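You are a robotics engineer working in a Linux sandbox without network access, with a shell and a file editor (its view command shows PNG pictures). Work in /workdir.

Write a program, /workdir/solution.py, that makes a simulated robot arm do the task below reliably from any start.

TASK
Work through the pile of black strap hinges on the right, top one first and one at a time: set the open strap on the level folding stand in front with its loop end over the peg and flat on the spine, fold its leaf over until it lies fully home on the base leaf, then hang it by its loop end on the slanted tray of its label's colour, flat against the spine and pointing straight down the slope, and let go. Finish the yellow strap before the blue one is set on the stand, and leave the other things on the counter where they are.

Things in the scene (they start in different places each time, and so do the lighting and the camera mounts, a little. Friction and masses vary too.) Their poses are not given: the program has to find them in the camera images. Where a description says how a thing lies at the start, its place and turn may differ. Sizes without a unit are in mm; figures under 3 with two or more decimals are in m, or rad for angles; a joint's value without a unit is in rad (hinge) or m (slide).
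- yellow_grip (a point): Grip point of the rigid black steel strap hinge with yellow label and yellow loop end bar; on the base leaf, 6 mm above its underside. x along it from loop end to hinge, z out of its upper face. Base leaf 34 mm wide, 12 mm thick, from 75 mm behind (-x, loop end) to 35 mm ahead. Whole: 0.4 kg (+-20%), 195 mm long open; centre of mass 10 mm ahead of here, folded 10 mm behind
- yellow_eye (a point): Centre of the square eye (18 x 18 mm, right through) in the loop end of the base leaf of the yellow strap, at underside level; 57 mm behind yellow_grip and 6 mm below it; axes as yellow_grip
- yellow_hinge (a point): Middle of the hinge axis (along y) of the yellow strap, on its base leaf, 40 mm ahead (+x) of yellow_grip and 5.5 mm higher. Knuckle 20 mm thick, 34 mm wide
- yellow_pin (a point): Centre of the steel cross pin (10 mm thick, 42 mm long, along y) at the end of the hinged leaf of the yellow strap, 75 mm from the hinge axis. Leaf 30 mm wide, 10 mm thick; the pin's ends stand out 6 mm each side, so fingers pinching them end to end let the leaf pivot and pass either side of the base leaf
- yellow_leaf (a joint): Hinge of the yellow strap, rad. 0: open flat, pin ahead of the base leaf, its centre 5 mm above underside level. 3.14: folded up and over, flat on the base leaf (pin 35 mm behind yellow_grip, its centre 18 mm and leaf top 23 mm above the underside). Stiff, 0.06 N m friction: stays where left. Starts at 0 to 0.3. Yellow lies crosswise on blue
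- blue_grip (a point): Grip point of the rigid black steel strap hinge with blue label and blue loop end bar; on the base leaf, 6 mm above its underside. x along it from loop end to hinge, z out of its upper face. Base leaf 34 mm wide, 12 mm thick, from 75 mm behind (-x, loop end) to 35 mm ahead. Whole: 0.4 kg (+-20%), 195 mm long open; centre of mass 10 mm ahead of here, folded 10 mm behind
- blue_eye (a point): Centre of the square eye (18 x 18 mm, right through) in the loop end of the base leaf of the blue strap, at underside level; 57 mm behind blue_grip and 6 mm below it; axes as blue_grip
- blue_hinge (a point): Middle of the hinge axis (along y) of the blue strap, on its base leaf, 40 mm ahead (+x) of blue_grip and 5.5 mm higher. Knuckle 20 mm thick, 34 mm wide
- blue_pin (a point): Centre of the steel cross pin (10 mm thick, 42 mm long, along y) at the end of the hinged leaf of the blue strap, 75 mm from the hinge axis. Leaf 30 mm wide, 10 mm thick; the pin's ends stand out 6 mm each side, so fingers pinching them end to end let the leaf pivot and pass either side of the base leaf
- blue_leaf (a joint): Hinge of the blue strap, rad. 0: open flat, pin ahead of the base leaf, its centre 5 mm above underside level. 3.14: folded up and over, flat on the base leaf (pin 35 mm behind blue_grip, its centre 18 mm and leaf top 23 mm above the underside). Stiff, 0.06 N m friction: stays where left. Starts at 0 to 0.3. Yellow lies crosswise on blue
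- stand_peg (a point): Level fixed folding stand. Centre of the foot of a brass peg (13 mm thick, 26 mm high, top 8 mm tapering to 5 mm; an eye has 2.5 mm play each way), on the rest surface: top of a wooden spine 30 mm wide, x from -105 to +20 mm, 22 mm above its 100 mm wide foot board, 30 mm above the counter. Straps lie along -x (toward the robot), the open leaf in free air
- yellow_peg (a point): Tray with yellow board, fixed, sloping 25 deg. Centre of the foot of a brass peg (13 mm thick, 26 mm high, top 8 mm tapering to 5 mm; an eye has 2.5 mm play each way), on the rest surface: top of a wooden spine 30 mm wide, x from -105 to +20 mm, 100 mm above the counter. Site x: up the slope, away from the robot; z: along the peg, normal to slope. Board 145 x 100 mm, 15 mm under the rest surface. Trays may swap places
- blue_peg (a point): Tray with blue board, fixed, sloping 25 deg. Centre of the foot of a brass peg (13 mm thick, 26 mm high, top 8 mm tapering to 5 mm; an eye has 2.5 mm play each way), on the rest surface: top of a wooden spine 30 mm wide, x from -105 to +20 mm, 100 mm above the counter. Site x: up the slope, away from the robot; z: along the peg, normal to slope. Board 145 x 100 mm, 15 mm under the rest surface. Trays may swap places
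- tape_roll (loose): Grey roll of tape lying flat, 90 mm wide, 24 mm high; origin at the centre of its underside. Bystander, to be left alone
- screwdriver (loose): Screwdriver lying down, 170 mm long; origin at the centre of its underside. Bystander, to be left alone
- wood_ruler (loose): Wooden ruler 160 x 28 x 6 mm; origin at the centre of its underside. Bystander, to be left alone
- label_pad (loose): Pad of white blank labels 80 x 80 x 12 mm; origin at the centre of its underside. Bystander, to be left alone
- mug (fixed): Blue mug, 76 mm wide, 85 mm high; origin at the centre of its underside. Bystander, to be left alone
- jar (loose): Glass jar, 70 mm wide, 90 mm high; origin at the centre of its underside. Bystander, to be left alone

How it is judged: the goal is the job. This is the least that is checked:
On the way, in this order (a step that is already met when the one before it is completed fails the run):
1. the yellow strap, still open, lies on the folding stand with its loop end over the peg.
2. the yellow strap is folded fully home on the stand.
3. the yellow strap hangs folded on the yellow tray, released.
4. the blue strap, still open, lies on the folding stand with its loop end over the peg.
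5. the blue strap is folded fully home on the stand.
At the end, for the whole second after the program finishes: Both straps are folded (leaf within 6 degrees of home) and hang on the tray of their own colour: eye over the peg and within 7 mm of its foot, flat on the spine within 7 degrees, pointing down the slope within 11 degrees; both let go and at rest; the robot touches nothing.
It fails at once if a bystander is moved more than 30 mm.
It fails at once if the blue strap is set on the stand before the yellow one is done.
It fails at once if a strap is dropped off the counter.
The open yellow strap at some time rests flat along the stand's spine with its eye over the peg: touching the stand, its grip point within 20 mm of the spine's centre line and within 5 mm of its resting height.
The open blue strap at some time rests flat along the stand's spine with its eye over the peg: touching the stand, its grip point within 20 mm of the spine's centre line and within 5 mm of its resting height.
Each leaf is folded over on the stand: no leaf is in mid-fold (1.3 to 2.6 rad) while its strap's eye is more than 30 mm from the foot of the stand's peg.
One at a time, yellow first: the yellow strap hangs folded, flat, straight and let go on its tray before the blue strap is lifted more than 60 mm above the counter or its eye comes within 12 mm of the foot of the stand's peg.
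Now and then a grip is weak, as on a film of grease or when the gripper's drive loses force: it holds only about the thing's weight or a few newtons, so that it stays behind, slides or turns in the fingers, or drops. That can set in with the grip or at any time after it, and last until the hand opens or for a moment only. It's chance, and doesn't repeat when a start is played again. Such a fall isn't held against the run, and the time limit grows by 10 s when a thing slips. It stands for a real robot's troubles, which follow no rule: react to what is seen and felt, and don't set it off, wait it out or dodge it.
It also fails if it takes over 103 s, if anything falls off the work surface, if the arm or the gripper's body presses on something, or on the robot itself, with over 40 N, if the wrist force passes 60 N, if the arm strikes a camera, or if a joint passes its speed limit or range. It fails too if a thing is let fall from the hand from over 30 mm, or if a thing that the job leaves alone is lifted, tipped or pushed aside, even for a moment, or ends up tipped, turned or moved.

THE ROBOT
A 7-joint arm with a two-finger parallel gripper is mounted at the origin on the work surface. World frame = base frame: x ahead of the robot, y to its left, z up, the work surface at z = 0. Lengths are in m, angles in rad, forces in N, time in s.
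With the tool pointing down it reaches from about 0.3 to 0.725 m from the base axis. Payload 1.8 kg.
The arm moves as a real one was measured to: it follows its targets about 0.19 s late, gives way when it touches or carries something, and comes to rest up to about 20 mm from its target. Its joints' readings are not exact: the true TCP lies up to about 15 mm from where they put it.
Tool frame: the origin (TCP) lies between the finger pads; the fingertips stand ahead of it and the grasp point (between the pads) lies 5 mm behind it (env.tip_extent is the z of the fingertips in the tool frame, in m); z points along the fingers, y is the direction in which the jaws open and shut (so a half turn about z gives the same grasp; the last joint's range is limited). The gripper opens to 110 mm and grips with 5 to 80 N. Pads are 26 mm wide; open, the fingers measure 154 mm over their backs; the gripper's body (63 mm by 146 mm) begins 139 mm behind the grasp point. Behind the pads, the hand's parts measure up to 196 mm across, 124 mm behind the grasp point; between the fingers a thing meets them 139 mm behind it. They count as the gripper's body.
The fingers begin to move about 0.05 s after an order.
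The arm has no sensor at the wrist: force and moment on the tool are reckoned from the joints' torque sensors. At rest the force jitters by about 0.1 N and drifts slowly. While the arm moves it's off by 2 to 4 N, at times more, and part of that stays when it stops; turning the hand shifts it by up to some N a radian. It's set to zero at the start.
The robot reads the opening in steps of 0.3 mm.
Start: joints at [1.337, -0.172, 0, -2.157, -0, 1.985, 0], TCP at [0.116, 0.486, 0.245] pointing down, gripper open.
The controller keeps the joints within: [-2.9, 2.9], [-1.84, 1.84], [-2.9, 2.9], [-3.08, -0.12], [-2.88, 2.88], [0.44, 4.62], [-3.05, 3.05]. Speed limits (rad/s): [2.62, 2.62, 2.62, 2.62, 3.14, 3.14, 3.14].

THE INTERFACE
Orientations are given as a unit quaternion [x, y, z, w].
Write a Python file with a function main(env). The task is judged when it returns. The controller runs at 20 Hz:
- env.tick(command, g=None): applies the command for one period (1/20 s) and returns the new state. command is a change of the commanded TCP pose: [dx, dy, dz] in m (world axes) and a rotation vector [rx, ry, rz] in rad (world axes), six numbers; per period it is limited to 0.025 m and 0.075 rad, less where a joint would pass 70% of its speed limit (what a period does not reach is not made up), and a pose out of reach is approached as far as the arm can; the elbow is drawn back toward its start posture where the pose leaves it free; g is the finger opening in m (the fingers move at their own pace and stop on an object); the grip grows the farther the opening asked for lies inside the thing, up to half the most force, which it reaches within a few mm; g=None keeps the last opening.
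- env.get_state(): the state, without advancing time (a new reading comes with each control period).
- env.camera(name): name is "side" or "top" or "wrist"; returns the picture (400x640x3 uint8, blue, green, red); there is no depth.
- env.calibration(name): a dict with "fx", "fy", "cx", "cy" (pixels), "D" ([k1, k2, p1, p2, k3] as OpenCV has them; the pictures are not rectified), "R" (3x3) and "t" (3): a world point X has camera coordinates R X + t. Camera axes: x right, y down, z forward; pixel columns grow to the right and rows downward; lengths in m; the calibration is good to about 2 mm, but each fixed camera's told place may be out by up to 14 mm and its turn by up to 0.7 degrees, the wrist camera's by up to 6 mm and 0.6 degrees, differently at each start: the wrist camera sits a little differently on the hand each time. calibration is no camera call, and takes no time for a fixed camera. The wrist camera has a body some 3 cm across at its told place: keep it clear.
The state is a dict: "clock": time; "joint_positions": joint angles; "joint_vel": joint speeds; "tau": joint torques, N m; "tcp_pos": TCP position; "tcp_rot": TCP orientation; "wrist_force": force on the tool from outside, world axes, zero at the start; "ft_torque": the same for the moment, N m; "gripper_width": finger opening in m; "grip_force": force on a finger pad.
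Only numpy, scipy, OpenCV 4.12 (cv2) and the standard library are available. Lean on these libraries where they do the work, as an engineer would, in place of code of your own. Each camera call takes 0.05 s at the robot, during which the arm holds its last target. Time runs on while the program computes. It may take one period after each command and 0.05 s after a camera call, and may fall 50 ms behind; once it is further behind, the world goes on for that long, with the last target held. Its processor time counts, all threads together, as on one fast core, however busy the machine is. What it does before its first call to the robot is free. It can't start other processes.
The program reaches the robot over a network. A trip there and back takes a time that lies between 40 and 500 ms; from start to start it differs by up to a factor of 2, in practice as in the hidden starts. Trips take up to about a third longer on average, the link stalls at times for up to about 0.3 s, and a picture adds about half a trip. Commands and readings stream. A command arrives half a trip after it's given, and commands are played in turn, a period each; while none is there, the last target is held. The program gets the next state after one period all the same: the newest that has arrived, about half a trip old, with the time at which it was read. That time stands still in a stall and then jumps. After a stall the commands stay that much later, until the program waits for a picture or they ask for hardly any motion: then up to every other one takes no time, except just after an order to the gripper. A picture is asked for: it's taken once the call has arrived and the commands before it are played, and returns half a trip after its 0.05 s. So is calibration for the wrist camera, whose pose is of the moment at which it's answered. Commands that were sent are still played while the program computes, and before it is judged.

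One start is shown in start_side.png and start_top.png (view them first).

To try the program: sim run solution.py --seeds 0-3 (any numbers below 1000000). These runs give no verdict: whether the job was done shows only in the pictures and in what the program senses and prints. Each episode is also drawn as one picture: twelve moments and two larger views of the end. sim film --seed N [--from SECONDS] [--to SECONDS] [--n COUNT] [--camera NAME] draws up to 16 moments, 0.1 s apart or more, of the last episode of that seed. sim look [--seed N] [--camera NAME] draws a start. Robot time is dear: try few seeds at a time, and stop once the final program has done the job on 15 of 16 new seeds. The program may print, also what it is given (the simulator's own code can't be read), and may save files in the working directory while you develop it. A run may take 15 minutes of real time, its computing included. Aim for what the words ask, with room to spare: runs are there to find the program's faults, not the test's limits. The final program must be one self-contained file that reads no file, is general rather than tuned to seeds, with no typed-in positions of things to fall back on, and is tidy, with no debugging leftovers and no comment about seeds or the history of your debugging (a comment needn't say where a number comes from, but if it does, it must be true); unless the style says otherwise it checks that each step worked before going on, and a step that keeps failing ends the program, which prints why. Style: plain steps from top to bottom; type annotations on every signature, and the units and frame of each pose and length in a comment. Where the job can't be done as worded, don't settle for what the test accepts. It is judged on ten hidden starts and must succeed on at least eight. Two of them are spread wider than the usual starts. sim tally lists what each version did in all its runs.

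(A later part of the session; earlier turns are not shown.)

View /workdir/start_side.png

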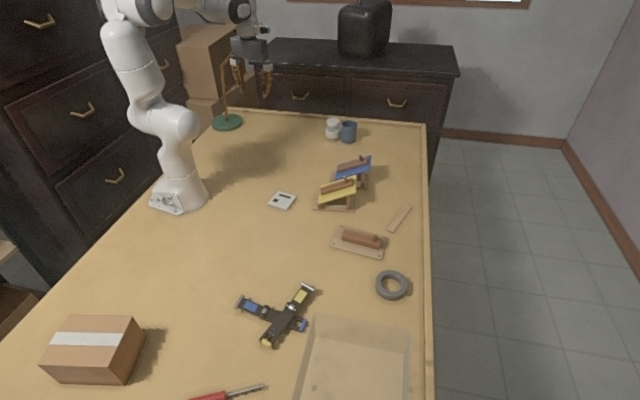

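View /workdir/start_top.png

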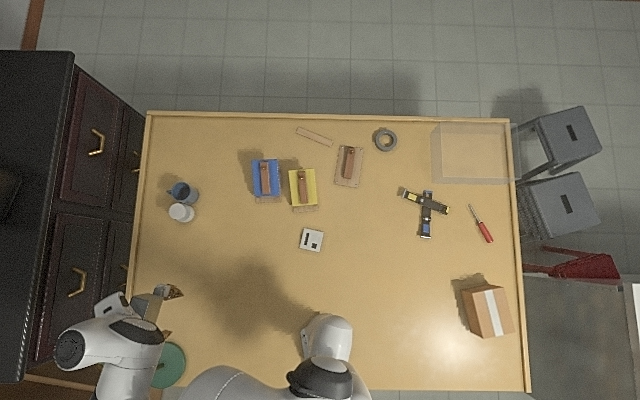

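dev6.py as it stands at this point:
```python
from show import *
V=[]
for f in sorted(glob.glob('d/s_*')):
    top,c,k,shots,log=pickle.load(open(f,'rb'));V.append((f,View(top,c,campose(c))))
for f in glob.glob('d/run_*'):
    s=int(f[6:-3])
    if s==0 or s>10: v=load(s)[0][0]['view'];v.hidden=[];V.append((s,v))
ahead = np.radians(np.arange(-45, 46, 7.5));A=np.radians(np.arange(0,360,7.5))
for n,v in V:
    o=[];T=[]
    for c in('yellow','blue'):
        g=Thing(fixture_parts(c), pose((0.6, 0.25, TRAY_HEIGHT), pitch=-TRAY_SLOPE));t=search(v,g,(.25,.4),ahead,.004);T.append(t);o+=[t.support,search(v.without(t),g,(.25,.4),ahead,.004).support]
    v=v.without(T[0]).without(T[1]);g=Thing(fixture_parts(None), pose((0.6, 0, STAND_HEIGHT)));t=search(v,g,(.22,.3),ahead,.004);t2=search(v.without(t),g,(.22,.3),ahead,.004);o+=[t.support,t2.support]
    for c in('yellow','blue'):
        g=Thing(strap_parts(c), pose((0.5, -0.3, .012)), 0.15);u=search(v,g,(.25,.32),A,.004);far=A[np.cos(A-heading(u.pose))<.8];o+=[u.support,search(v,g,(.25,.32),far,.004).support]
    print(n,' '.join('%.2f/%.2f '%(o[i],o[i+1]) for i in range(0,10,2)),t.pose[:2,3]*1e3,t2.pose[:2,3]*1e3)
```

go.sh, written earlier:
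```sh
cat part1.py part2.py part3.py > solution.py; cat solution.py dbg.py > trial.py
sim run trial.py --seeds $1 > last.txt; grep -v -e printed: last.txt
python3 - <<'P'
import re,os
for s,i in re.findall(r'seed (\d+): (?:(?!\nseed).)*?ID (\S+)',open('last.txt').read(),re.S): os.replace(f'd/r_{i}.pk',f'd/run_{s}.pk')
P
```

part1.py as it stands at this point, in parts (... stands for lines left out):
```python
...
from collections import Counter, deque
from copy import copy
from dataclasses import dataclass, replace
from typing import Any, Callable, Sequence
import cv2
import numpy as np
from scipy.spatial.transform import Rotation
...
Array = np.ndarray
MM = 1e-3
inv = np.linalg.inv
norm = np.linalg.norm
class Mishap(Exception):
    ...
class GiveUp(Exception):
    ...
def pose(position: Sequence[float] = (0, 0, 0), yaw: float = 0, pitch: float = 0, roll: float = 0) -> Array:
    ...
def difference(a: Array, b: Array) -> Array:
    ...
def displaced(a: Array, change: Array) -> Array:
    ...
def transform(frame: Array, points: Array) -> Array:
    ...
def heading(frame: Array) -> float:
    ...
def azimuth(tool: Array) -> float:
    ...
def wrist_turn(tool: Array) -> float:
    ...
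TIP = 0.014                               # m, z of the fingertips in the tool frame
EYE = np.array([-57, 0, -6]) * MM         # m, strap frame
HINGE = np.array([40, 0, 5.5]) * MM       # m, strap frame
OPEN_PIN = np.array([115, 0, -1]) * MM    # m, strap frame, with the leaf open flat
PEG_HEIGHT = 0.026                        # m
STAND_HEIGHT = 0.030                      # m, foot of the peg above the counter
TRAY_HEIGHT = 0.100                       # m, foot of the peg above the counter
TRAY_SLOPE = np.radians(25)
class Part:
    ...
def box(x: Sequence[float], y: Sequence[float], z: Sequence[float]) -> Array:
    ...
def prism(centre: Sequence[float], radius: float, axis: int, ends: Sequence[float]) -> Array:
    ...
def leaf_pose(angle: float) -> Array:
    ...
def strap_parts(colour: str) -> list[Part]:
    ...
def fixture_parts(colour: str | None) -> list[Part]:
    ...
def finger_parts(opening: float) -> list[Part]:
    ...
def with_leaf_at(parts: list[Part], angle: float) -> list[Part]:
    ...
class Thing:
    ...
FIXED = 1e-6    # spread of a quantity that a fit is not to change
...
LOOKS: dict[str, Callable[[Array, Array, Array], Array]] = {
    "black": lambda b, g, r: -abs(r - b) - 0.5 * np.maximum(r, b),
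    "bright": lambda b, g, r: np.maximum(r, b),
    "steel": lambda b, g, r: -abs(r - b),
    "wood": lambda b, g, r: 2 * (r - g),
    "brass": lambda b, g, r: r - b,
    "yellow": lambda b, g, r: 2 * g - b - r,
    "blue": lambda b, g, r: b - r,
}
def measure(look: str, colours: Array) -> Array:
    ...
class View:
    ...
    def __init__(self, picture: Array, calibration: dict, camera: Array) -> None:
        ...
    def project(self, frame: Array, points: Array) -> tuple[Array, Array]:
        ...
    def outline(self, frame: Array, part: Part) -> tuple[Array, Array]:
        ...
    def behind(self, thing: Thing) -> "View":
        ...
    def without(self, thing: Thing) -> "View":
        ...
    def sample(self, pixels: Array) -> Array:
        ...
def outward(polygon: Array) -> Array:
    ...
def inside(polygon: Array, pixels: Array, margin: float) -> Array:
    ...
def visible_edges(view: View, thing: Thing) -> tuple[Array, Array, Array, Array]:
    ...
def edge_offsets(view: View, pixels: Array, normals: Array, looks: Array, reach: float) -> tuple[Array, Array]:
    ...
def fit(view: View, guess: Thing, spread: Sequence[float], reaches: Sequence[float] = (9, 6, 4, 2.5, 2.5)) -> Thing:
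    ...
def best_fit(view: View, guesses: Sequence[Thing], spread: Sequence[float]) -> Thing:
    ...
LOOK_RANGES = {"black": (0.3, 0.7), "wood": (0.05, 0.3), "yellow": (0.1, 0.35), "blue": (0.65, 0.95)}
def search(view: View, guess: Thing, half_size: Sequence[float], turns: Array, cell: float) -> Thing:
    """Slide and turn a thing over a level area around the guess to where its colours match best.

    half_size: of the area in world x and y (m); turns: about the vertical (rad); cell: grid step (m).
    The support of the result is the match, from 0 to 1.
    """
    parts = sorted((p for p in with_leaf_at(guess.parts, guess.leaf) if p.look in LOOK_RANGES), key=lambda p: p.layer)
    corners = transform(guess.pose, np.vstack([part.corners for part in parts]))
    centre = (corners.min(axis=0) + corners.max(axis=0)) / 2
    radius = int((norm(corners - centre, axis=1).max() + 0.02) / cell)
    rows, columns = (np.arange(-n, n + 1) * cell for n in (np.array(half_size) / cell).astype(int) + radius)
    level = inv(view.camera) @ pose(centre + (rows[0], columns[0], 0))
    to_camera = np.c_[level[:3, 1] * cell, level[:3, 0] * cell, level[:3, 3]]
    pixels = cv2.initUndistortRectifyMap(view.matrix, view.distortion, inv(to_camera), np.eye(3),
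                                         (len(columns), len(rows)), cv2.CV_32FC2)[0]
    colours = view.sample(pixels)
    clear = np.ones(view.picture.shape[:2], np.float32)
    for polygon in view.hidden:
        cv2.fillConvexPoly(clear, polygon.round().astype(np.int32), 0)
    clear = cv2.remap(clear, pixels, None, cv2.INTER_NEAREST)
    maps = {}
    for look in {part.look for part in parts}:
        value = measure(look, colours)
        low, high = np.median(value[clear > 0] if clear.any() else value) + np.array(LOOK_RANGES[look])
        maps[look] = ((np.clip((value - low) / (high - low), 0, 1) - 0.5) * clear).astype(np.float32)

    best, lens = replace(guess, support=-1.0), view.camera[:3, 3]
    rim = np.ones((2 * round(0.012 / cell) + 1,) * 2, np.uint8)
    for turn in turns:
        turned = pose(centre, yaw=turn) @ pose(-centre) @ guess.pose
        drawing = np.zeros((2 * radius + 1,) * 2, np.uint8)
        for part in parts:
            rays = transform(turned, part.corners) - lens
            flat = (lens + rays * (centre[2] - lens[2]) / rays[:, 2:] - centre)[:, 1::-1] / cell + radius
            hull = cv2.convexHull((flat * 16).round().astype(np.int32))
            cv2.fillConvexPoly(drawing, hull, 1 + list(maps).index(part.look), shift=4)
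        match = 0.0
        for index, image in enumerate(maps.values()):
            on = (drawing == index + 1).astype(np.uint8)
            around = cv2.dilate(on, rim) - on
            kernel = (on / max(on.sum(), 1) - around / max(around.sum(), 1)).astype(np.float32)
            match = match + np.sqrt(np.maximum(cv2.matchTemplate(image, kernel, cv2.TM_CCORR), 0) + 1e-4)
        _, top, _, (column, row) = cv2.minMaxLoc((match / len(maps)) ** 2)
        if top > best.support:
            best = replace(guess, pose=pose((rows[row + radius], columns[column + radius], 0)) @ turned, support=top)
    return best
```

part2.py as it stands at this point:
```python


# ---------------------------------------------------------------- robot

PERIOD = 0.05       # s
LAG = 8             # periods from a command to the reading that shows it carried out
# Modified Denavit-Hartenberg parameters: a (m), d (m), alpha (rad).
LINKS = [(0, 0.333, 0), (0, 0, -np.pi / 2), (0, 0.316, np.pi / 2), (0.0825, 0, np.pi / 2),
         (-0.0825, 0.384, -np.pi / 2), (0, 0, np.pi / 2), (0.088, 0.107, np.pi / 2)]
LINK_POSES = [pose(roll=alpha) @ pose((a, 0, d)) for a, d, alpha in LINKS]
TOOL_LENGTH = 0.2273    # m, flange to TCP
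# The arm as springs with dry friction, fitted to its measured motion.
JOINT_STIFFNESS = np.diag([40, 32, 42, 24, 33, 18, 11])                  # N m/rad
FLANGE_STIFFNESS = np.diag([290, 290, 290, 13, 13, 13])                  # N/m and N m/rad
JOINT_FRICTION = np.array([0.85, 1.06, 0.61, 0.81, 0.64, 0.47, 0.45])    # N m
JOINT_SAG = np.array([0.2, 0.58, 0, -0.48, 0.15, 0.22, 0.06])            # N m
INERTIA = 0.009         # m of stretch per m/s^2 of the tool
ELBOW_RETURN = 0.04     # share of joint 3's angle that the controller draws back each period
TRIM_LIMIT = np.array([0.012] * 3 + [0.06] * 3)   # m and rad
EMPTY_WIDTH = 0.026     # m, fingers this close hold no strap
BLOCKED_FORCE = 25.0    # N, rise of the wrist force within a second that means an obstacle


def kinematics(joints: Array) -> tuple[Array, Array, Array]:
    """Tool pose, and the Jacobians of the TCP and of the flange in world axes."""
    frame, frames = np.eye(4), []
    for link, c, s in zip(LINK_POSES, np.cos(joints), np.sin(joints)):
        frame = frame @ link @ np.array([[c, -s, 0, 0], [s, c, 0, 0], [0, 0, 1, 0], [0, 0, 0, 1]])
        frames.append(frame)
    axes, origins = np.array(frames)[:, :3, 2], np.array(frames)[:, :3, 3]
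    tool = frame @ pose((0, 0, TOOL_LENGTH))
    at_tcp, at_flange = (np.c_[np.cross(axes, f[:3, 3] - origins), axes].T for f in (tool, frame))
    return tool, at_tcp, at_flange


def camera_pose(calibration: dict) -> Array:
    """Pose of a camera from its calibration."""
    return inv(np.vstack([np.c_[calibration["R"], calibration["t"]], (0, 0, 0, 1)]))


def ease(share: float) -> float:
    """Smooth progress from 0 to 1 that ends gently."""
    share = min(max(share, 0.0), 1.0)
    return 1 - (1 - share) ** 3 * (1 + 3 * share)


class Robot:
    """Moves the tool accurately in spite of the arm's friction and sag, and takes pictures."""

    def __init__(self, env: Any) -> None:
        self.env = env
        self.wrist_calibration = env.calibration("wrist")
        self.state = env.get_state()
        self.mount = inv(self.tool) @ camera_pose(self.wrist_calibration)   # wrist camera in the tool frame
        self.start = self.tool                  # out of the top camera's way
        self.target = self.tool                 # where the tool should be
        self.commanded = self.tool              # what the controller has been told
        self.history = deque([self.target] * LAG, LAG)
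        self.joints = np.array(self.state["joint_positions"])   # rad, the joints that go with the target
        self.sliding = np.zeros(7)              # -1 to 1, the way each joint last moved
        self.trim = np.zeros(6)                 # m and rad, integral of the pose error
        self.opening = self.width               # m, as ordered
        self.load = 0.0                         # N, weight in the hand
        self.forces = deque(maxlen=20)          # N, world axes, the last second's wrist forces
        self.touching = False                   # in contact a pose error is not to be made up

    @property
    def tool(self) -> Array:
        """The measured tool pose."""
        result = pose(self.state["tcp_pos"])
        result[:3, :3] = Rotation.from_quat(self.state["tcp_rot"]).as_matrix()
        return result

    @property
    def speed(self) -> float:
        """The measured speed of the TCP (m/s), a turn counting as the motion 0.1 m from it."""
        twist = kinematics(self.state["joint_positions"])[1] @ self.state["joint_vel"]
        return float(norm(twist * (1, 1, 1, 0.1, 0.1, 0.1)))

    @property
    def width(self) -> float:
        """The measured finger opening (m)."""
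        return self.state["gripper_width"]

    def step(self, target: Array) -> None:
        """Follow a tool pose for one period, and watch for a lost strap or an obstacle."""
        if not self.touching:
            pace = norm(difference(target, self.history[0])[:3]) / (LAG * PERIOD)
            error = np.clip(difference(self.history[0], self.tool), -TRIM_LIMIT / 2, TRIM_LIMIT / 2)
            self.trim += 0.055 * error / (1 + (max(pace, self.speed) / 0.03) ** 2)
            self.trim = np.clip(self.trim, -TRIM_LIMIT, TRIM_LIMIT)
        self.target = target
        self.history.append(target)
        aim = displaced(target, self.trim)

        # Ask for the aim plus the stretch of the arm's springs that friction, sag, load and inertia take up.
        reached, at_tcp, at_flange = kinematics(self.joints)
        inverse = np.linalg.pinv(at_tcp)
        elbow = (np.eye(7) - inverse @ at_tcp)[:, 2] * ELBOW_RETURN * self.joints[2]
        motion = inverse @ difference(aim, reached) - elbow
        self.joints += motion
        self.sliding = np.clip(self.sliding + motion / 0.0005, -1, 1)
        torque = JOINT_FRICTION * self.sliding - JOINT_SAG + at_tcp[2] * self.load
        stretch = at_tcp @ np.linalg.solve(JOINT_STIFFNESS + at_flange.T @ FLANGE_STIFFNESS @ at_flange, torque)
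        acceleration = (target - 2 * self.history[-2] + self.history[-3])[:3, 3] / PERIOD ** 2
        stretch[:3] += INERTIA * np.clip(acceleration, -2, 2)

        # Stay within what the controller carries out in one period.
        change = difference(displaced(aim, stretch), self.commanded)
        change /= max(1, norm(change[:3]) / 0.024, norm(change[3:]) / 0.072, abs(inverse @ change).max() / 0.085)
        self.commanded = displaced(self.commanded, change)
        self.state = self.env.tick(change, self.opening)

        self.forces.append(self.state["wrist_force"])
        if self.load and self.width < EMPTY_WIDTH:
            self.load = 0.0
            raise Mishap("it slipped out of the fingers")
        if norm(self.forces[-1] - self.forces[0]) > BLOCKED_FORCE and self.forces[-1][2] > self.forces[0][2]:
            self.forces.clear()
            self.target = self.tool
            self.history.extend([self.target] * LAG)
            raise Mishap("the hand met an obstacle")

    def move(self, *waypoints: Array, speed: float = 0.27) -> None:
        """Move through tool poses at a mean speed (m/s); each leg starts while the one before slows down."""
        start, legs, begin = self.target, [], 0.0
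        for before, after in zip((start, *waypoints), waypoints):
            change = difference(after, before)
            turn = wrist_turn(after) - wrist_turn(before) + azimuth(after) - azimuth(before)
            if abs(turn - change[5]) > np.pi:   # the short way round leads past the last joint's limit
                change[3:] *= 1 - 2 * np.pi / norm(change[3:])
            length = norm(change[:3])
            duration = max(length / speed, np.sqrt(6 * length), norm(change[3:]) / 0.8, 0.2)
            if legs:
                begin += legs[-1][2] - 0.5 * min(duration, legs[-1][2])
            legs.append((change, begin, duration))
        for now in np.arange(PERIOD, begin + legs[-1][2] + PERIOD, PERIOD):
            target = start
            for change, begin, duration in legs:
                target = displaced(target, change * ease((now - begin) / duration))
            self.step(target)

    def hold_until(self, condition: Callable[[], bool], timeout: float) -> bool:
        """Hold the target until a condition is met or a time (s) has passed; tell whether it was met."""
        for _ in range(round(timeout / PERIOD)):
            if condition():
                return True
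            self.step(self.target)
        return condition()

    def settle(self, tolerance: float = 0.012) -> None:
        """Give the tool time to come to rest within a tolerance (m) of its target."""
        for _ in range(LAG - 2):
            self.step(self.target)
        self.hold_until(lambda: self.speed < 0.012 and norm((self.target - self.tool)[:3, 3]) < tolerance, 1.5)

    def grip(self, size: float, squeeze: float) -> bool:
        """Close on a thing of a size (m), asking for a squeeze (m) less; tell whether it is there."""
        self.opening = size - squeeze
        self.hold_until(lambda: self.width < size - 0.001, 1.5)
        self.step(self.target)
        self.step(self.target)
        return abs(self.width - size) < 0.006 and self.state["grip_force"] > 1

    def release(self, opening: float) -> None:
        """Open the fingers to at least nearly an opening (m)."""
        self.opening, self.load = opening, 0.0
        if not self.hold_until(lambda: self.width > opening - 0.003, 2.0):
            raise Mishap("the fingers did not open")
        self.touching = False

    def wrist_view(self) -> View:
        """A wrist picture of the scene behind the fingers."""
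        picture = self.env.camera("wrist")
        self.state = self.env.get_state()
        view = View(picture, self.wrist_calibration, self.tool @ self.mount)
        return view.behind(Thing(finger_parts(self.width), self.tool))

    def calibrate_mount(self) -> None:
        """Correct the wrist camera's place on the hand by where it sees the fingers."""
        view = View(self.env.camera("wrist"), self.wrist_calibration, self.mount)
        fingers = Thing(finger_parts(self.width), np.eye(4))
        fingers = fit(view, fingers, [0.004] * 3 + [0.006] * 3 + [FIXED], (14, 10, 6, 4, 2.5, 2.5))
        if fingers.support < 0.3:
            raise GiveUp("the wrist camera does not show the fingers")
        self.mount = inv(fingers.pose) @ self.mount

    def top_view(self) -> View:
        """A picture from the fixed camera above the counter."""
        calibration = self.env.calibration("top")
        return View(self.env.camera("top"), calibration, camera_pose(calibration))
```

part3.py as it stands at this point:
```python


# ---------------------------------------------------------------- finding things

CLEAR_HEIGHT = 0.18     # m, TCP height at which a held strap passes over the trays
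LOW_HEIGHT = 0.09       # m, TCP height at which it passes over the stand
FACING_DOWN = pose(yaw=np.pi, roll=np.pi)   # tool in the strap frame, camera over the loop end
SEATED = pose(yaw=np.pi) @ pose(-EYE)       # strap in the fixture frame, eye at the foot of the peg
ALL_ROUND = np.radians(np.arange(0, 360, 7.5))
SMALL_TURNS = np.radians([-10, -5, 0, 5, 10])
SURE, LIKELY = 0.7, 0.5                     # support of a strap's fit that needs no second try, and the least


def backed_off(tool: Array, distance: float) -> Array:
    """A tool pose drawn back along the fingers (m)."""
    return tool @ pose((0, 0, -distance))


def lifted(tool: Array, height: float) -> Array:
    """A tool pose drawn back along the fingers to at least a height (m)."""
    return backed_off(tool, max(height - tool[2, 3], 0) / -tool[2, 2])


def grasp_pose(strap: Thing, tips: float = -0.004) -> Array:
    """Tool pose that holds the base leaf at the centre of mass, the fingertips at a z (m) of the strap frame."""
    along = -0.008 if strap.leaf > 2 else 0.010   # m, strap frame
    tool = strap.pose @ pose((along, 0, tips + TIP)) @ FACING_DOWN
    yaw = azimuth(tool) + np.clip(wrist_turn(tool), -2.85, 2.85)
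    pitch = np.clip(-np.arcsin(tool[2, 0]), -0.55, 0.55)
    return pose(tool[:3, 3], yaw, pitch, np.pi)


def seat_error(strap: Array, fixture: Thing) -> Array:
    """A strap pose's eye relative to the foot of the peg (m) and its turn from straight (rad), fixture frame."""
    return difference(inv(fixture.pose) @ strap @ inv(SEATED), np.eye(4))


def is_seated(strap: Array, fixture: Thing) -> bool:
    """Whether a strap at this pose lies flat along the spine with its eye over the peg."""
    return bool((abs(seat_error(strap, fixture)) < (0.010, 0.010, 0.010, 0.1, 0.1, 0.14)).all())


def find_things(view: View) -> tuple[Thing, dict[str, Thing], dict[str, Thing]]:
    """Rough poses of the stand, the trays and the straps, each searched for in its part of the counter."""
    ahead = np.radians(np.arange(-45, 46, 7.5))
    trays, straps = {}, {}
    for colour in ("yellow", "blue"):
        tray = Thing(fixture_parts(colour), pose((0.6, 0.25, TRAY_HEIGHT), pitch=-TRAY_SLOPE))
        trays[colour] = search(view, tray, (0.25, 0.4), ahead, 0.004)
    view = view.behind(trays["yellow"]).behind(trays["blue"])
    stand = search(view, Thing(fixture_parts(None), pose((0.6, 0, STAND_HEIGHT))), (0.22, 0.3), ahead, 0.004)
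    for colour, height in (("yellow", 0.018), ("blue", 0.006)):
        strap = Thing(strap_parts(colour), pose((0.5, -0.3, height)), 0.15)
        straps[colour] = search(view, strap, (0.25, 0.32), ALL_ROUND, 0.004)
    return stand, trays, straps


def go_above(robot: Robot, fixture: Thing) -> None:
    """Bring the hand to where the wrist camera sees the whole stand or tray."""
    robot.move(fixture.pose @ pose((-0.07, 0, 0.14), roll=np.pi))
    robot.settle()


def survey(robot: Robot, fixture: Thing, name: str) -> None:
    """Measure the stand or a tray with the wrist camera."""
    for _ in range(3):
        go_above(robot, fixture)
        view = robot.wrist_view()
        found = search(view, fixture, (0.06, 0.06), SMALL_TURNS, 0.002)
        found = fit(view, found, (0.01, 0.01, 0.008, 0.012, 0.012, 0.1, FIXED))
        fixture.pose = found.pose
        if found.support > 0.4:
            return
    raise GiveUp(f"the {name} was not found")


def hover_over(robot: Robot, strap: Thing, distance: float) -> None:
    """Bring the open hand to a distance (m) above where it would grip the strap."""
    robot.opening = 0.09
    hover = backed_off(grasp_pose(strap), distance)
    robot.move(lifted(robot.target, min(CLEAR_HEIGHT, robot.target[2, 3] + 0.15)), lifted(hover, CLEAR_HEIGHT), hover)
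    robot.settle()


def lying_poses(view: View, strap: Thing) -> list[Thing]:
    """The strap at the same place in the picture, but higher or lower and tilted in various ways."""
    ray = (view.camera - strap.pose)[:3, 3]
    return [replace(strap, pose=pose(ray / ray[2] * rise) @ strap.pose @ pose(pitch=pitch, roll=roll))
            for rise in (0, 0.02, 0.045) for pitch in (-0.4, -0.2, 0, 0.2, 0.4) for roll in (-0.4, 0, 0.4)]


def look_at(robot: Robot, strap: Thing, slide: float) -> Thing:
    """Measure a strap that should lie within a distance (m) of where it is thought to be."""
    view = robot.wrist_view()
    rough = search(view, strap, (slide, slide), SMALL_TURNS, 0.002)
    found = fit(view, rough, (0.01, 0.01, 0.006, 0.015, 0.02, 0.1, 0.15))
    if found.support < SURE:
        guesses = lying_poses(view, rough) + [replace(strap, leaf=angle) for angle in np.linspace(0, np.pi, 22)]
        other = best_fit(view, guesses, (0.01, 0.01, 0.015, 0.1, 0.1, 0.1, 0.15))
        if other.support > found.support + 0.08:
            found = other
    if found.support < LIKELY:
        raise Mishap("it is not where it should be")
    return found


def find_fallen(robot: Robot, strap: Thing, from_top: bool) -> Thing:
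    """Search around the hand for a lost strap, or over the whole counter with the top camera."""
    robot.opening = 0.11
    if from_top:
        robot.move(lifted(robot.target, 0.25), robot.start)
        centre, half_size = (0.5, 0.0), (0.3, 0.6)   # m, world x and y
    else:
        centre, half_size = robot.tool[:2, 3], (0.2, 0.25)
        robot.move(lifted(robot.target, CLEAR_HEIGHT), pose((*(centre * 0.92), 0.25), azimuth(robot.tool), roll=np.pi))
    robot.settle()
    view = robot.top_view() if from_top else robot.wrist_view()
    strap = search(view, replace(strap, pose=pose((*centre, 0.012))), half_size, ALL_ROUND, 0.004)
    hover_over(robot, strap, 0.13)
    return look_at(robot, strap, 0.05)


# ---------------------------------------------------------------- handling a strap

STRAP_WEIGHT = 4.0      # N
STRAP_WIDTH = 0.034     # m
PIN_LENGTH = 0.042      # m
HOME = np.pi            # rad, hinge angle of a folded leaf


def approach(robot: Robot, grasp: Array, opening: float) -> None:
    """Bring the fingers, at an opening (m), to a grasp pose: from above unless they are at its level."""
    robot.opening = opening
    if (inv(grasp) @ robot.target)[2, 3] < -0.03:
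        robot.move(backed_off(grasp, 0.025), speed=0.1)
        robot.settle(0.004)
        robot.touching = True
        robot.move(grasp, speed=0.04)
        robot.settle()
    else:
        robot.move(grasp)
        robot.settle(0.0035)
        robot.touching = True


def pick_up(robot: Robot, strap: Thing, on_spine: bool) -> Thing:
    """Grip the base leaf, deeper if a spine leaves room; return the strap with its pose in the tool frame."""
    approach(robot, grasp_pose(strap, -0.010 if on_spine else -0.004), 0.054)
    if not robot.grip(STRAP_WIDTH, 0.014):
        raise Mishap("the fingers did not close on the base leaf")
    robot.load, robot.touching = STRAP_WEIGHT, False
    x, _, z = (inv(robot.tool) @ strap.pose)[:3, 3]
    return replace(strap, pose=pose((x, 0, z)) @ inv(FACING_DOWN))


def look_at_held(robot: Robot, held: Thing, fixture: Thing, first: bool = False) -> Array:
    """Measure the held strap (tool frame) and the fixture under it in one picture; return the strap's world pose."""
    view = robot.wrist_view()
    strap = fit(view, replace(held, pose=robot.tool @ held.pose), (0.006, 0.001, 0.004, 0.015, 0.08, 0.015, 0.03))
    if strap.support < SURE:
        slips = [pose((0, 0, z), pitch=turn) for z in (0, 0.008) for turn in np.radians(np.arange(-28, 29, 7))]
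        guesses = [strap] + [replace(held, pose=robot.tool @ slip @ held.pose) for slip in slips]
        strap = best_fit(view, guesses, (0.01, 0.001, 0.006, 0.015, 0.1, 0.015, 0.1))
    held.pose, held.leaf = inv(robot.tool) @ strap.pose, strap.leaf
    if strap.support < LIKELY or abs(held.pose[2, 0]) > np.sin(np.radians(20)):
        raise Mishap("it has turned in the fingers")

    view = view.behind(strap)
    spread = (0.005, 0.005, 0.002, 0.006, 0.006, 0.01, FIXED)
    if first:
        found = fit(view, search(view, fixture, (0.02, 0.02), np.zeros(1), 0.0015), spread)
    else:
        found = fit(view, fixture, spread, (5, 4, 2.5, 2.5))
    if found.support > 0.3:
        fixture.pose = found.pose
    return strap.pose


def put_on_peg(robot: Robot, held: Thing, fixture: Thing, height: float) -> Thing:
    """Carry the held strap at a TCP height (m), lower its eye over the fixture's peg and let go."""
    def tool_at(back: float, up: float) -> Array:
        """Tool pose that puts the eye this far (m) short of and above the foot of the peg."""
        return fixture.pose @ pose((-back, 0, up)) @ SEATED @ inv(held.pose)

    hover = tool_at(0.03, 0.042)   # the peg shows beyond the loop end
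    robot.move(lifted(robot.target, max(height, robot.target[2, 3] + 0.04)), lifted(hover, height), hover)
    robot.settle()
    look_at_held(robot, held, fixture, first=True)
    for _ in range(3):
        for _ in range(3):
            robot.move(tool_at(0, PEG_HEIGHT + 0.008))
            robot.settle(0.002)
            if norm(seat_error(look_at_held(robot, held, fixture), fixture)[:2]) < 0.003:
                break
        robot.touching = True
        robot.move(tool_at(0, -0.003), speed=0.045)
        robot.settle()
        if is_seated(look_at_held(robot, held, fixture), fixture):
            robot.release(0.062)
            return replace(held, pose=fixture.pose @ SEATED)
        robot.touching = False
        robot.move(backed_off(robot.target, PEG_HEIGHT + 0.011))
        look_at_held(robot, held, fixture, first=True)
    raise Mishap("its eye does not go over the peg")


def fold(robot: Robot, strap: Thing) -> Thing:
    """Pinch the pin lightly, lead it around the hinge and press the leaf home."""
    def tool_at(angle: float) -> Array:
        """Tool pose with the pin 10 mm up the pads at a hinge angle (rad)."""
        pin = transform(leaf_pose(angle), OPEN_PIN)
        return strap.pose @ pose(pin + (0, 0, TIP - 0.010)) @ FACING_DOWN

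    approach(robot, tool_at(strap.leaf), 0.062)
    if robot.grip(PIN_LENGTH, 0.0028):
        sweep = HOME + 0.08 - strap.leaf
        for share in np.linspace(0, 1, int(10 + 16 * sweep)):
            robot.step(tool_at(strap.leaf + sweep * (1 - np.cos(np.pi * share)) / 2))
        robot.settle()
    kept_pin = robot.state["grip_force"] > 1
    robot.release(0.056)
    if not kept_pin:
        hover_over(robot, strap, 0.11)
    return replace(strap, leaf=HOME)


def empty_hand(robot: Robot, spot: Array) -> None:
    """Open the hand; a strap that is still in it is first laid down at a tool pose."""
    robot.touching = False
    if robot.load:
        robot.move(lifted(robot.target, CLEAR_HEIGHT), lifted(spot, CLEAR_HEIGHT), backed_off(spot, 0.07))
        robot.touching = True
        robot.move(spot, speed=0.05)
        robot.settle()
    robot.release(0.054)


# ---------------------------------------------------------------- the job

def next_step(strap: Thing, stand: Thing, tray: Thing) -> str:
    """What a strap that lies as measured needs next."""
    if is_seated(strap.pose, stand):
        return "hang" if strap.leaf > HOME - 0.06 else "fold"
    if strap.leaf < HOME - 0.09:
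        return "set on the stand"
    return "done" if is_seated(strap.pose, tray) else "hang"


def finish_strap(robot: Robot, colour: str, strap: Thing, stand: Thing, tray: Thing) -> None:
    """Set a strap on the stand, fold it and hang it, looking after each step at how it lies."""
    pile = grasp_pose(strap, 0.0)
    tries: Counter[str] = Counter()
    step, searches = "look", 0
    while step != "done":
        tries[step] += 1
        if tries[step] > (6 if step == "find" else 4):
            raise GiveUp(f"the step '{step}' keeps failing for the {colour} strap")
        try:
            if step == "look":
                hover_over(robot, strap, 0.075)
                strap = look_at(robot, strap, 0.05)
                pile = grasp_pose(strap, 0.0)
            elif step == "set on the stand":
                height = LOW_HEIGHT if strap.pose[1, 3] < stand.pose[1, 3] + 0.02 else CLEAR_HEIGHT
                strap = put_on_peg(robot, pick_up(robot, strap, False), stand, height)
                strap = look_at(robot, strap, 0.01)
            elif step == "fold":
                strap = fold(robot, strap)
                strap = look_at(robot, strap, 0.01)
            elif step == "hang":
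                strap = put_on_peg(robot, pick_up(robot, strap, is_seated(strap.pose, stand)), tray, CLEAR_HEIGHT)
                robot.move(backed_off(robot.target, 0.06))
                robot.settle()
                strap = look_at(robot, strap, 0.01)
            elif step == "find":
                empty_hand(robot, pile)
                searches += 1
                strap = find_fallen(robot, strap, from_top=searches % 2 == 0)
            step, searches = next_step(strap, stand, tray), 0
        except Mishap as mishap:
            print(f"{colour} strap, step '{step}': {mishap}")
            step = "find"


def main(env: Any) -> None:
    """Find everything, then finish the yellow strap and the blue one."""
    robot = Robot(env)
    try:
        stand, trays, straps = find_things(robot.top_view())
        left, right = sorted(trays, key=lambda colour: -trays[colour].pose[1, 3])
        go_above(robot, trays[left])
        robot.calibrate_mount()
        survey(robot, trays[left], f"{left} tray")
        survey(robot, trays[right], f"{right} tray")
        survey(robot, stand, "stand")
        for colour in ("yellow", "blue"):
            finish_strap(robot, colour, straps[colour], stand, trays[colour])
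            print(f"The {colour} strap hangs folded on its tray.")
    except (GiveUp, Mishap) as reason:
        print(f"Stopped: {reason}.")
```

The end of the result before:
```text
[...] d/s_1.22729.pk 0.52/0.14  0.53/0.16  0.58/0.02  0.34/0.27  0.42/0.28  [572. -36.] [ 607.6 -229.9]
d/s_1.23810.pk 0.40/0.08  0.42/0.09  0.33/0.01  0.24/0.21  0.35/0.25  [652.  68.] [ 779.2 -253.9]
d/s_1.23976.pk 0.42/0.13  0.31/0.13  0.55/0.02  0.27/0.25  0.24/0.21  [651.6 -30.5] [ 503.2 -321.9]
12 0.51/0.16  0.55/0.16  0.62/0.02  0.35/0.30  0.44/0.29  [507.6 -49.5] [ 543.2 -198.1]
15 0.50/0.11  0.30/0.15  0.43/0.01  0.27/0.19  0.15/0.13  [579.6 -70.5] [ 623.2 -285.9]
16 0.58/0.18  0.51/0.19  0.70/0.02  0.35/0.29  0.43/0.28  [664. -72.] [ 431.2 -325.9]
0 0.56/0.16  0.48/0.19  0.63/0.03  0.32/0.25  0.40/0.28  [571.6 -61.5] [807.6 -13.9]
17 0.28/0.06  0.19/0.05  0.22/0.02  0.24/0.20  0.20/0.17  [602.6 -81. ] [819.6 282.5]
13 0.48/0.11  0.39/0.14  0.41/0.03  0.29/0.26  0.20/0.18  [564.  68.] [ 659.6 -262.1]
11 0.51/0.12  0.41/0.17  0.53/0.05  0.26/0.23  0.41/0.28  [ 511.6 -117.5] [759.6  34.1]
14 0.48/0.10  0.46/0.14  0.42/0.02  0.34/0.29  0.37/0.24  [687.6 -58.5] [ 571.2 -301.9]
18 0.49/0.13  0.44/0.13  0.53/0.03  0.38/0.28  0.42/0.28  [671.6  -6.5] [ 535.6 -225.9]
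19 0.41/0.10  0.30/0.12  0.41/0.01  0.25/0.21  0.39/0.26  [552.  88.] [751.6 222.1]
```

```bash
cd /workdir; python3 - <<'E'
s=open('part1.py').read()
s=s.replace("match = 0.0","match = 1.0").replace("match = match + np.sqrt(np.maximum(cv2.matchTemplate(image, kernel, cv2.TM_CCORR), 0) + 1e-4)","match = match * np.maximum(cv2.matchTemplate(image, kernel, cv2.TM_CCORR), 0.01)").replace("cv2.minMaxLoc((match / len(maps)) ** 2)","cv2.minMaxLoc(match ** (1 / len(maps)))")
open('part1.py','w').write(s)
s=open('part2.py').read()
s=s.replace("BLOCKED_FORCE = 25.0","BLOCKED_FORCE = 30.0")
open('part2.py','w').write(s)
s=open('part3.py').read()
s=s.replace('view.behind(trays["yellow"]).behind(trays["blue"])','view.without(trays["yellow"]).without(trays["blue"])')
s=s.replace("""        fixture.pose = found.pose
        if found.support > 0.4:
            return""","""        if found.support > 0.5:
            fixture.pose = found.pose
            return
        fixture.pose[:2, 3] = found.pose[:2, 3]""")
s=s.replace("tool_at(0, -0.003), speed=0.045","tool_at(0, 0), speed=0.035").replace("-0.010 if on_spine","-0.009 if on_spine")
s=s.replace('''def look_at(robot: Robot, strap: Thing, slide: float) -> Thing:
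    """Measure a strap that should lie within a distance (m) of where it is thought to be."""
    view = robot.wrist_view()
    rough = search(view, strap, (slide, slide), SMALL_TURNS, 0.002)
''','''def look_at(robot: Robot, strap: Thing, roughly_known: bool = False) -> Thing:
    """Measure a strap from where the hand is."""
    view = robot.wrist_view()
    rough = search(view, strap, (0.06, 0.06), ALL_ROUND, 0.003) if roughly_known else strap
    rough = search(view, rough, (0.01, 0.01), SMALL_TURNS, 0.002)
''')
s=s.replace('''def find_fallen''','''def locate(robot: Robot, strap: Thing, distance: float) -> Thing:
    """Measure a roughly known strap from a distance (m) above it; once more if it was far off."""
    for _ in range(2):
        hover_over(robot, strap, distance)
        guess, strap = strap, look_at(robot, strap, roughly_known=True)
        change = difference(strap.pose, guess.pose)
        if norm(change[:2]) < 0.045 and abs(change[5]) < 0.35:
            break
    return strap


def find_fallen''')
s=s.replace("""    hover_over(robot, strap, 0.13)
    return look_at(robot, strap, 0.05)""","    return locate(robot, strap, 0.13)").replace("""                hover_over(robot, strap, 0.075)
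                strap = look_at(robot, strap, 0.05)""","                strap = locate(robot, strap, 0.075)").replace("look_at(robot, strap, 0.01)","look_at(robot, strap)")
open('part3.py','w').write(s)
E
OMP_NUM_THREADS=1 python3 dev6.py; bash go.sh 17-24 "SALT=1;WHICH=[2,3,3,3]" | grep -v -e drawn -e ID
```

```text
d/s_1.19364.pk 0.34/0.07  0.36/0.07  0.51/0.02  0.30/0.28  0.37/0.23  [656.  -8.] [803.6 110.1]
d/s_1.20602.pk 0.42/0.06  0.38/0.06  0.45/0.04  0.38/0.30  0.43/0.25  [563.6 -78.5] [ 659.2 -270.1]
d/s_1.21003.pk 0.51/0.06  0.41/0.07  0.43/0.04  0.28/0.23  0.40/0.22  [651.6  17.5] [799.6 122.1]
d/s_1.21421.pk 0.35/0.06  0.33/0.06  0.40/0.01  0.20/0.16  0.15/0.12  [714.6 -21. ] [ 367.6 -330.1]
d/s_1.21476.pk 0.52/0.08  0.39/0.08  0.67/0.02  0.33/0.26  0.39/0.21  [659.6 -74.5] [819.6 218.5]
d/s_1.21643.pk 0.49/0.07  0.39/0.07  0.56/0.02  0.33/0.27  0.41/0.21  [715.6 -34.5] [803.6  30.1]
d/s_1.22191.pk 0.42/0.07  0.39/0.07  0.52/0.06  0.31/0.24  0.36/0.23  [591.6 -65.5] [763.6  30.1]
d/s_1.22729.pk 0.51/0.07  0.53/0.08  0.58/0.02  0.33/0.24  0.41/0.25  [572. -36.] [ 607.6 -229.9]
d/s_1.23810.pk 0.40/0.06  0.41/0.06  0.33/0.01  0.20/0.16  0.32/0.20  [652.  68.] [ 779.2 -253.9]
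d/s_1.23976.pk 0.41/0.07  0.31/0.07  0.55/0.02  0.26/0.24  0.21/0.17  [651.6 -30.5] [ 507.2 -325.9]
12 0.51/0.09  0.54/0.08  0.62/0.02  0.33/0.28  0.43/0.26  [507.6 -49.5] [ 543.2 -198.1]
15 0.50/0.07  0.28/0.08  0.43/0.01  0.26/0.18  0.12/0.11  [579.6 -70.5] [ 367.6 -330.1]
16 0.57/0.08  0.50/0.09  0.70/0.02  0.33/0.26  0.42/0.24  [664. -72.] [ 431.2 -325.9]
0 0.55/0.08  0.47/0.09  0.63/0.03  0.29/0.21  0.38/0.24  [571.6 -61.5] [807.6 -13.9]
17 0.27/0.05  0.18/0.04  0.22/0.02  0.23/0.18  0.16/0.13  [602.6 -81. ] [819.6 282.5]
13 0.48/0.07  0.38/0.08  0.41/0.03  0.29/0.25  0.17/0.14  [564.  68.] [ 659.6 -262.1]
11 0.51/0.07  0.38/0.08  0.52/0.05  0.23/0.18  0.39/0.24  [ 511.6 -117.5] [759.6  34.1]
14 0.48/0.06  0.43/0.07  0.42/0.02  0.31/0.26  0.35/0.20  [687.6 -58.5] [ 571.2 -301.9]
18 0.49/0.07  0.42/0.07  0.53/0.03  0.37/0.25  0.41/0.25  [671.6  -6.5] [ 535.6 -225.9]
19 0.41/0.06  0.29/0.07  0.41/0.01  0.22/0.17  0.36/0.22  [552.  88.] [751.6 222.1]
seed 17: ran (83.93 s, 0.93 s of it while the program computed)
  peaks (forces smoothed over 0.04 s; joint_speed as a share of its limit): {'wrist_N': 7.84, 'joint_speed': 0.56}
    11.3   -> set on the stand sup 0.77 leaf 0.16 [ -348.8  -616.2    56.4  -457.7   271.7 -2086.9]
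    plan (np.int64(3), 84)
    21.1   -> fold sup 0.88 leaf 0.15 [ 1.7 -0.5 -0.8 -4.4 -3.4  5.2]
    26.6   -> hang sup 0.83 leaf 3.14 [  1.5   0.1  -3.2  -8.1  -8.6 -11.4]
    32.4 DROP [638.3 150.6 123.7]
    33.0 yellow strap, step 'hang': it slipped out of the fingers
    39.7   best_fit [634.7 141.8  79.5] [ 3.   6.3 -0.2] leaf 3.09 sup 0.56
    39.7   -> hang sup 0.56 leaf 3.09 [   0.2  251.7   42.9  165.8    6.6 2995.1]
    48.2   best_fit [592.8 147.7 110.2] [-174.1   -2.2   -0.1] leaf 3.14 sup 0.60
    48.2 yellow strap, step 'hang': it has turned in the fingers
    60.2   -> hang sup 0.80 leaf 3.24 [-223.3 -192.8  -20.    -8.7   14.1  994.6]
    63.6 yellow strap, step 'hang': it slipped out of the fingers
    70.6   -> hang sup 0.76 leaf 3.33 [-222.1 -195.1  -22.3   -9.    10.3 1023.6]
    82.5   -> done sup 0.88 leaf 3.13 [-0.8 -0.5  1.3  5.6 -1.8 -4.5]
    82.5 Stopped: test over.
seed 18: ran (49.92 s, 0.38 s of it while the program computed)
  peaks (forces smoothed over 0.04 s; joint_speed as a share of its limit): {'wrist_N': 15.05, 'joint_speed': 0.57}
    11.7   -> set on the stand sup 0.77 leaf 0.09 [  -53.9  -481.7   -76.6  -431.1   289.3 -1974.1]
    plan (np.int64(3), 37)
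    21.4   -> fold sup 0.89 leaf 0.04 [  1.5  -1.4  -1.2  -4.3 -12.    8.7]
    27.2   -> hang sup 0.83 leaf 3.14 [  0.9  -1.4  -2.6  -7.4 -14.2 -19.5]
    30.3 DROP [403.6 109.8 179.1]
    31.0 yellow strap, step 'hang': it slipped out of the fingers
    36.0   -> hang sup 0.91 leaf 3.15 [-164.   -85.1  -35.6 -164.3  409.8 -807.6]
    48.4   -> done sup 0.86 leaf 3.12 [-1.6 -3.6  4.5 34.8 -3.5  2.1]
    48.4 Stopped: test over.
seed 19: ran (102.87 s, 1.73 s of it while the program computed)
  peaks (forces smoothed over 0.04 s; joint_speed as a share of its limit): {'wrist_N': 13.2, 'joint_speed': 0.57}
    10.8   -> set on the stand sup 0.79 leaf 0.03 [  -99.8  -537.8   -18.1    -5.     -3.  -2018.8]
    plan (np.int64(3), 68)
    21.6   -> fold sup 0.83 leaf 0.04 [ -1.5  -1.3  -3.2  -1.2 -11.8   4.1]
    27.2   -> hang sup 0.77 leaf 3.14 [  0.6  -0.2  -3.8  -0.5 -13.6  33.7]
    32.1 DROP [542.3 374.8 120.6]
    32.7 yellow strap, step 'hang': it slipped out of the fingers
    39.3   best_fit [545.4 367.4  74.1] [ 1.3 -4.3 -0.5] leaf 2.97 sup 0.52
    39.3 yellow strap, step 'find': it is not where it should be
    45.7   best_fit [561.9 432.1  18.8] [ -5.5   0.1 -12.6] leaf 2.90 sup 0.25
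    45.7 yellow strap, step 'find': it is not where it should be
    53.9   best_fit [564.3 367.9  55.1] [ 0.7 17.9 -5.9] leaf 3.38 sup 0.56
    53.9   -> hang sup 0.56 leaf 3.38 [ -104.5   -10.3     9.6 -1118.6  -145.5 -2863.1]
    65.4   best_fit [533.  378.1 107.3] [-176.2   51.3    2.8] leaf 3.02 sup 0.32
    65.4 yellow strap, step 'hang': it has turned in the fingers
    79.2   best_fit [ 494.  -429.7   24. ] [-109.9    1.3   -0.2] leaf 2.71 sup 0.74
    79.2   -> set on the stand sup 0.74 leaf 2.71 [ -49.8 -441.1  -16.4   17.1  -20.2 1183.5]
    88.3   -> fold sup 0.78 leaf 2.66 [ 1.3 -1.  -1.8 -1.1 -7.6  6.4]
    91.6   -> hang sup 0.83 leaf 3.13 [  1.2  -0.5  -3.5  -0.6 -12.1  11.3]
    101.4   -> done sup 0.90 leaf 3.13 [-2.9  0.1  2.5 32.7 -8.2 -0.5]
    101.4 Stopped: test over.
seed 20: ran (69.09 s, 3.52 s of it while the program computed)
  peaks (forces smoothed over 0.04 s; joint_speed as a share of its limit): {'wrist_N': 7.63, 'joint_speed': 0.63}
    11.1   best_fit [ 740.6 -241.6   29.4] [-109.3   26.7    5.5] leaf 0.30 sup 0.14
    11.1 yellow strap, step 'look': it is not where it should be
    18.4   best_fit [594.1 -91.2  55.3] [-10.  -22.4  -1.9] leaf 0.14 sup 0.75
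    25.6   best_fit [ 675.2 -142.2  104.3] [ 51.2 -35.2  -0.5] leaf 0.17 sup 0.05
    25.6 yellow strap, step 'find': it is not where it should be
    35.0   best_fit [597.  464.   52.1] [ 37.4 -21.4 -29.7] leaf 0.11 sup 0.25
    35.0 yellow strap, step 'find': it is not where it should be
    42.2   best_fit [596.6 328.7  -2. ] [-167.8    0.8   -2.9] leaf 1.65 sup 0.30
    42.2 yellow strap, step 'find': it is not where it should be
    50.9   best_fit [568.4 487.1  20.5] [154.1  12.8  26.8] leaf 0.33 sup 0.37
    50.9 yellow strap, step 'find': it is not where it should be
    58.6   best_fit [615.8 490.1  50.5] [93.6 31.3 12.1] leaf 0.15 sup 0.36
    58.6 yellow strap, step 'find': it is not where it should be
    67.3   best_fit [629.6 460.4  57.1] [164.9   8.6  27.2] leaf 0.56 sup 0.47
    67.3 yellow strap, step 'find': it is not where it should be
    67.3 Stopped: the step 'find' keeps failing for the yellow strap.
seed 21: ran (82.93 s, 3.34 s of it while the program computed)
  peaks (forces smoothed over 0.04 s; joint_speed as a share of its limit): {'wrist_N': 44.15, 'joint_speed': 0.55}
    10.1   -> set on the stand sup 0.82 leaf 0.20 [  -68.5  -236.4   -18.9    11.      1.4 -1745.7]
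    plan (np.int64(3), 42)
    18.9   -> fold sup 0.90 leaf 0.18 [  1.7  -1.4  -0.4  -1.5 -10.9   3.8]
    24.3   -> hang sup 0.85 leaf 3.14 [  1.5  -0.5  -1.4  -5.2 -16.    4.5]
    27.7 DROP [460.8 120.2 155.6]
    28.3 yellow strap, step 'hang': it slipped out of the fingers
    35.0   best_fit [409.2  98.   -0.9] [118.7   1.7 -32.5] leaf 3.19 sup 0.63
    38.5   best_fit [405.2 109.5  -9.7] [119.4   0.9 -70.2] leaf 3.12 sup 0.76
    38.5   -> hang sup 0.76 leaf 3.12 [ -162.4   -58.8   -52.    908.2  -240.3 -1047.4]
    44.9 yellow strap, step 'hang': the fingers did not close on the base leaf
    52.6   best_fit [479.5  65.3  22.2] [  5.   -3.7 -15.4] leaf 2.86 sup 0.17
    52.6 yellow strap, step 'find': it is not where it should be
    61.9   best_fit [485.5 109.4 -22.7] [176.7  10.1  -6.7] leaf 2.28 sup 0.24
    61.9 yellow strap, step 'find': it is not where it should be
    68.5   best_fit [484.6  74.7  12.8] [-7.  -4.2 -0. ] leaf 3.00 sup 0.25
    68.5 yellow strap, step 'find': it is not where it should be
    74.8   best_fit [484.1 109.5 -10.3] [175.7   5.3  -3.5] leaf 2.12 sup 0.21
    74.8 yellow strap, step 'find': it is not where it should be
    81.0   best_fit [483.5  74.5  12. ] [-7.5  4.3 -1. ] leaf 3.08 sup 0.31
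    81.0 yellow strap, step 'find': it is not where it should be
    81.0 Stopped: the step 'find' keeps failing for the yellow strap.
seed 22: ran (46.38 s, 0.68 s of it while the program computed)
  peaks (forces smoothed over 0.04 s; joint_speed as a share of its limit): {'wrist_N': 6.8, 'joint_speed': 0.44}
    10.9   -> set on the stand sup 0.73 leaf -0.01 [ -164.1  -229.6   -18.4    -4.8    -2.4 -1504.4]
    plan (np.int64(2), 23)
    20.2   -> fold sup 0.92 leaf 0.01 [ -0.2  -1.5  -1.2  -4.3 -14.3  -1.1]
    23.0 DROP [ 430.5 -166.1   68. ]
    27.6   best_fit [ 547.4 -177.3   41.3] [176.5   2.2   1.2] leaf 0.69 sup 0.90
    27.6   -> fold sup 0.90 leaf 0.69 [  3.6  -3.    4.  -18.1 -37.6  11.1]
    34.6   -> hang sup 0.89 leaf 3.17 [  1.8  -0.7   1.2 -16.3 -35.5   9.1]
    44.9   -> done sup 0.83 leaf 3.13 [-1.2 -1.1  0.5 34.1 -5.6  1.6]
    44.9 Stopped: test over.
seed 23: ran (44.2 s, 0.23 s of it while the program computed)
  peaks (forces smoothed over 0.04 s; joint_speed as a share of its limit): {'wrist_N': 6.32, 'joint_speed': 0.42}
    10.7   -> set on the stand sup 0.78 leaf 0.17 [ -119.9  -492.7   -20.3    -0.7     1.5 -2158.5]
    plan (np.int64(3), 54)
    20.9   -> fold sup 0.85 leaf 0.12 [ -0.8  -1.7  -1.8  -2.5 -13.3   1.1]
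    26.6   -> hang sup 0.87 leaf 3.14 [  1.6  -0.1  -2.4  -5.3 -12.   33.8]
    28.2 yellow strap, step 'hang': it slipped out of the fingers
    30.6 DROP [482.9  55.7 238.3]
    31.7   -> hang sup 0.85 leaf 3.12 [ 1.8 -1.3 -7.5  3.4  4.3 15.8]
    42.8   -> done sup 0.87 leaf 3.13 [-1.5  0.9  1.2 31.5 -7.2  0.5]
    42.8 Stopped: test over.
seed 24: ran (59.82 s, 0.46 s of it while the program computed)
  peaks (forces smoothed over 0.04 s; joint_speed as a share of its limit): {'wrist_N': 38.54, 'joint_speed': 0.54}
    10.6   -> set on the stand sup 0.75 leaf 0.15 [    7.9  -488.2   -19.6     4.1     0.8 -1453. ]
    plan (np.int64(3), 25)
    20.7   -> fold sup 0.82 leaf 0.20 [  1.7  -1.6  -3.3  -1.2 -16.5   0.4]
    27.1   -> hang sup 0.84 leaf 3.14 [  1.7  -0.2  -1.6  -1.3 -18.2  36.2]
    29.6 DROP [530.  130.3 180.4]
    30.4 yellow strap, step 'hang': it slipped out of the fingers
    35.8   -> hang sup 0.90 leaf 3.13 [-186.6  268.2  -30.5    8.5   -3.3 -222.9]
    41.6 yellow strap, step 'hang': the fingers did not close on the base leaf
    47.8   -> hang sup 0.92 leaf 3.13 [-186.6  259.6  -30.4    8.9   -3.5 -244.1]
    58.3   -> done sup 0.86 leaf 3.12 [-1.   0.4  0.5 33.6 -4.9 -6.8]
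    58.3 Stopped: test over.
8 run
```

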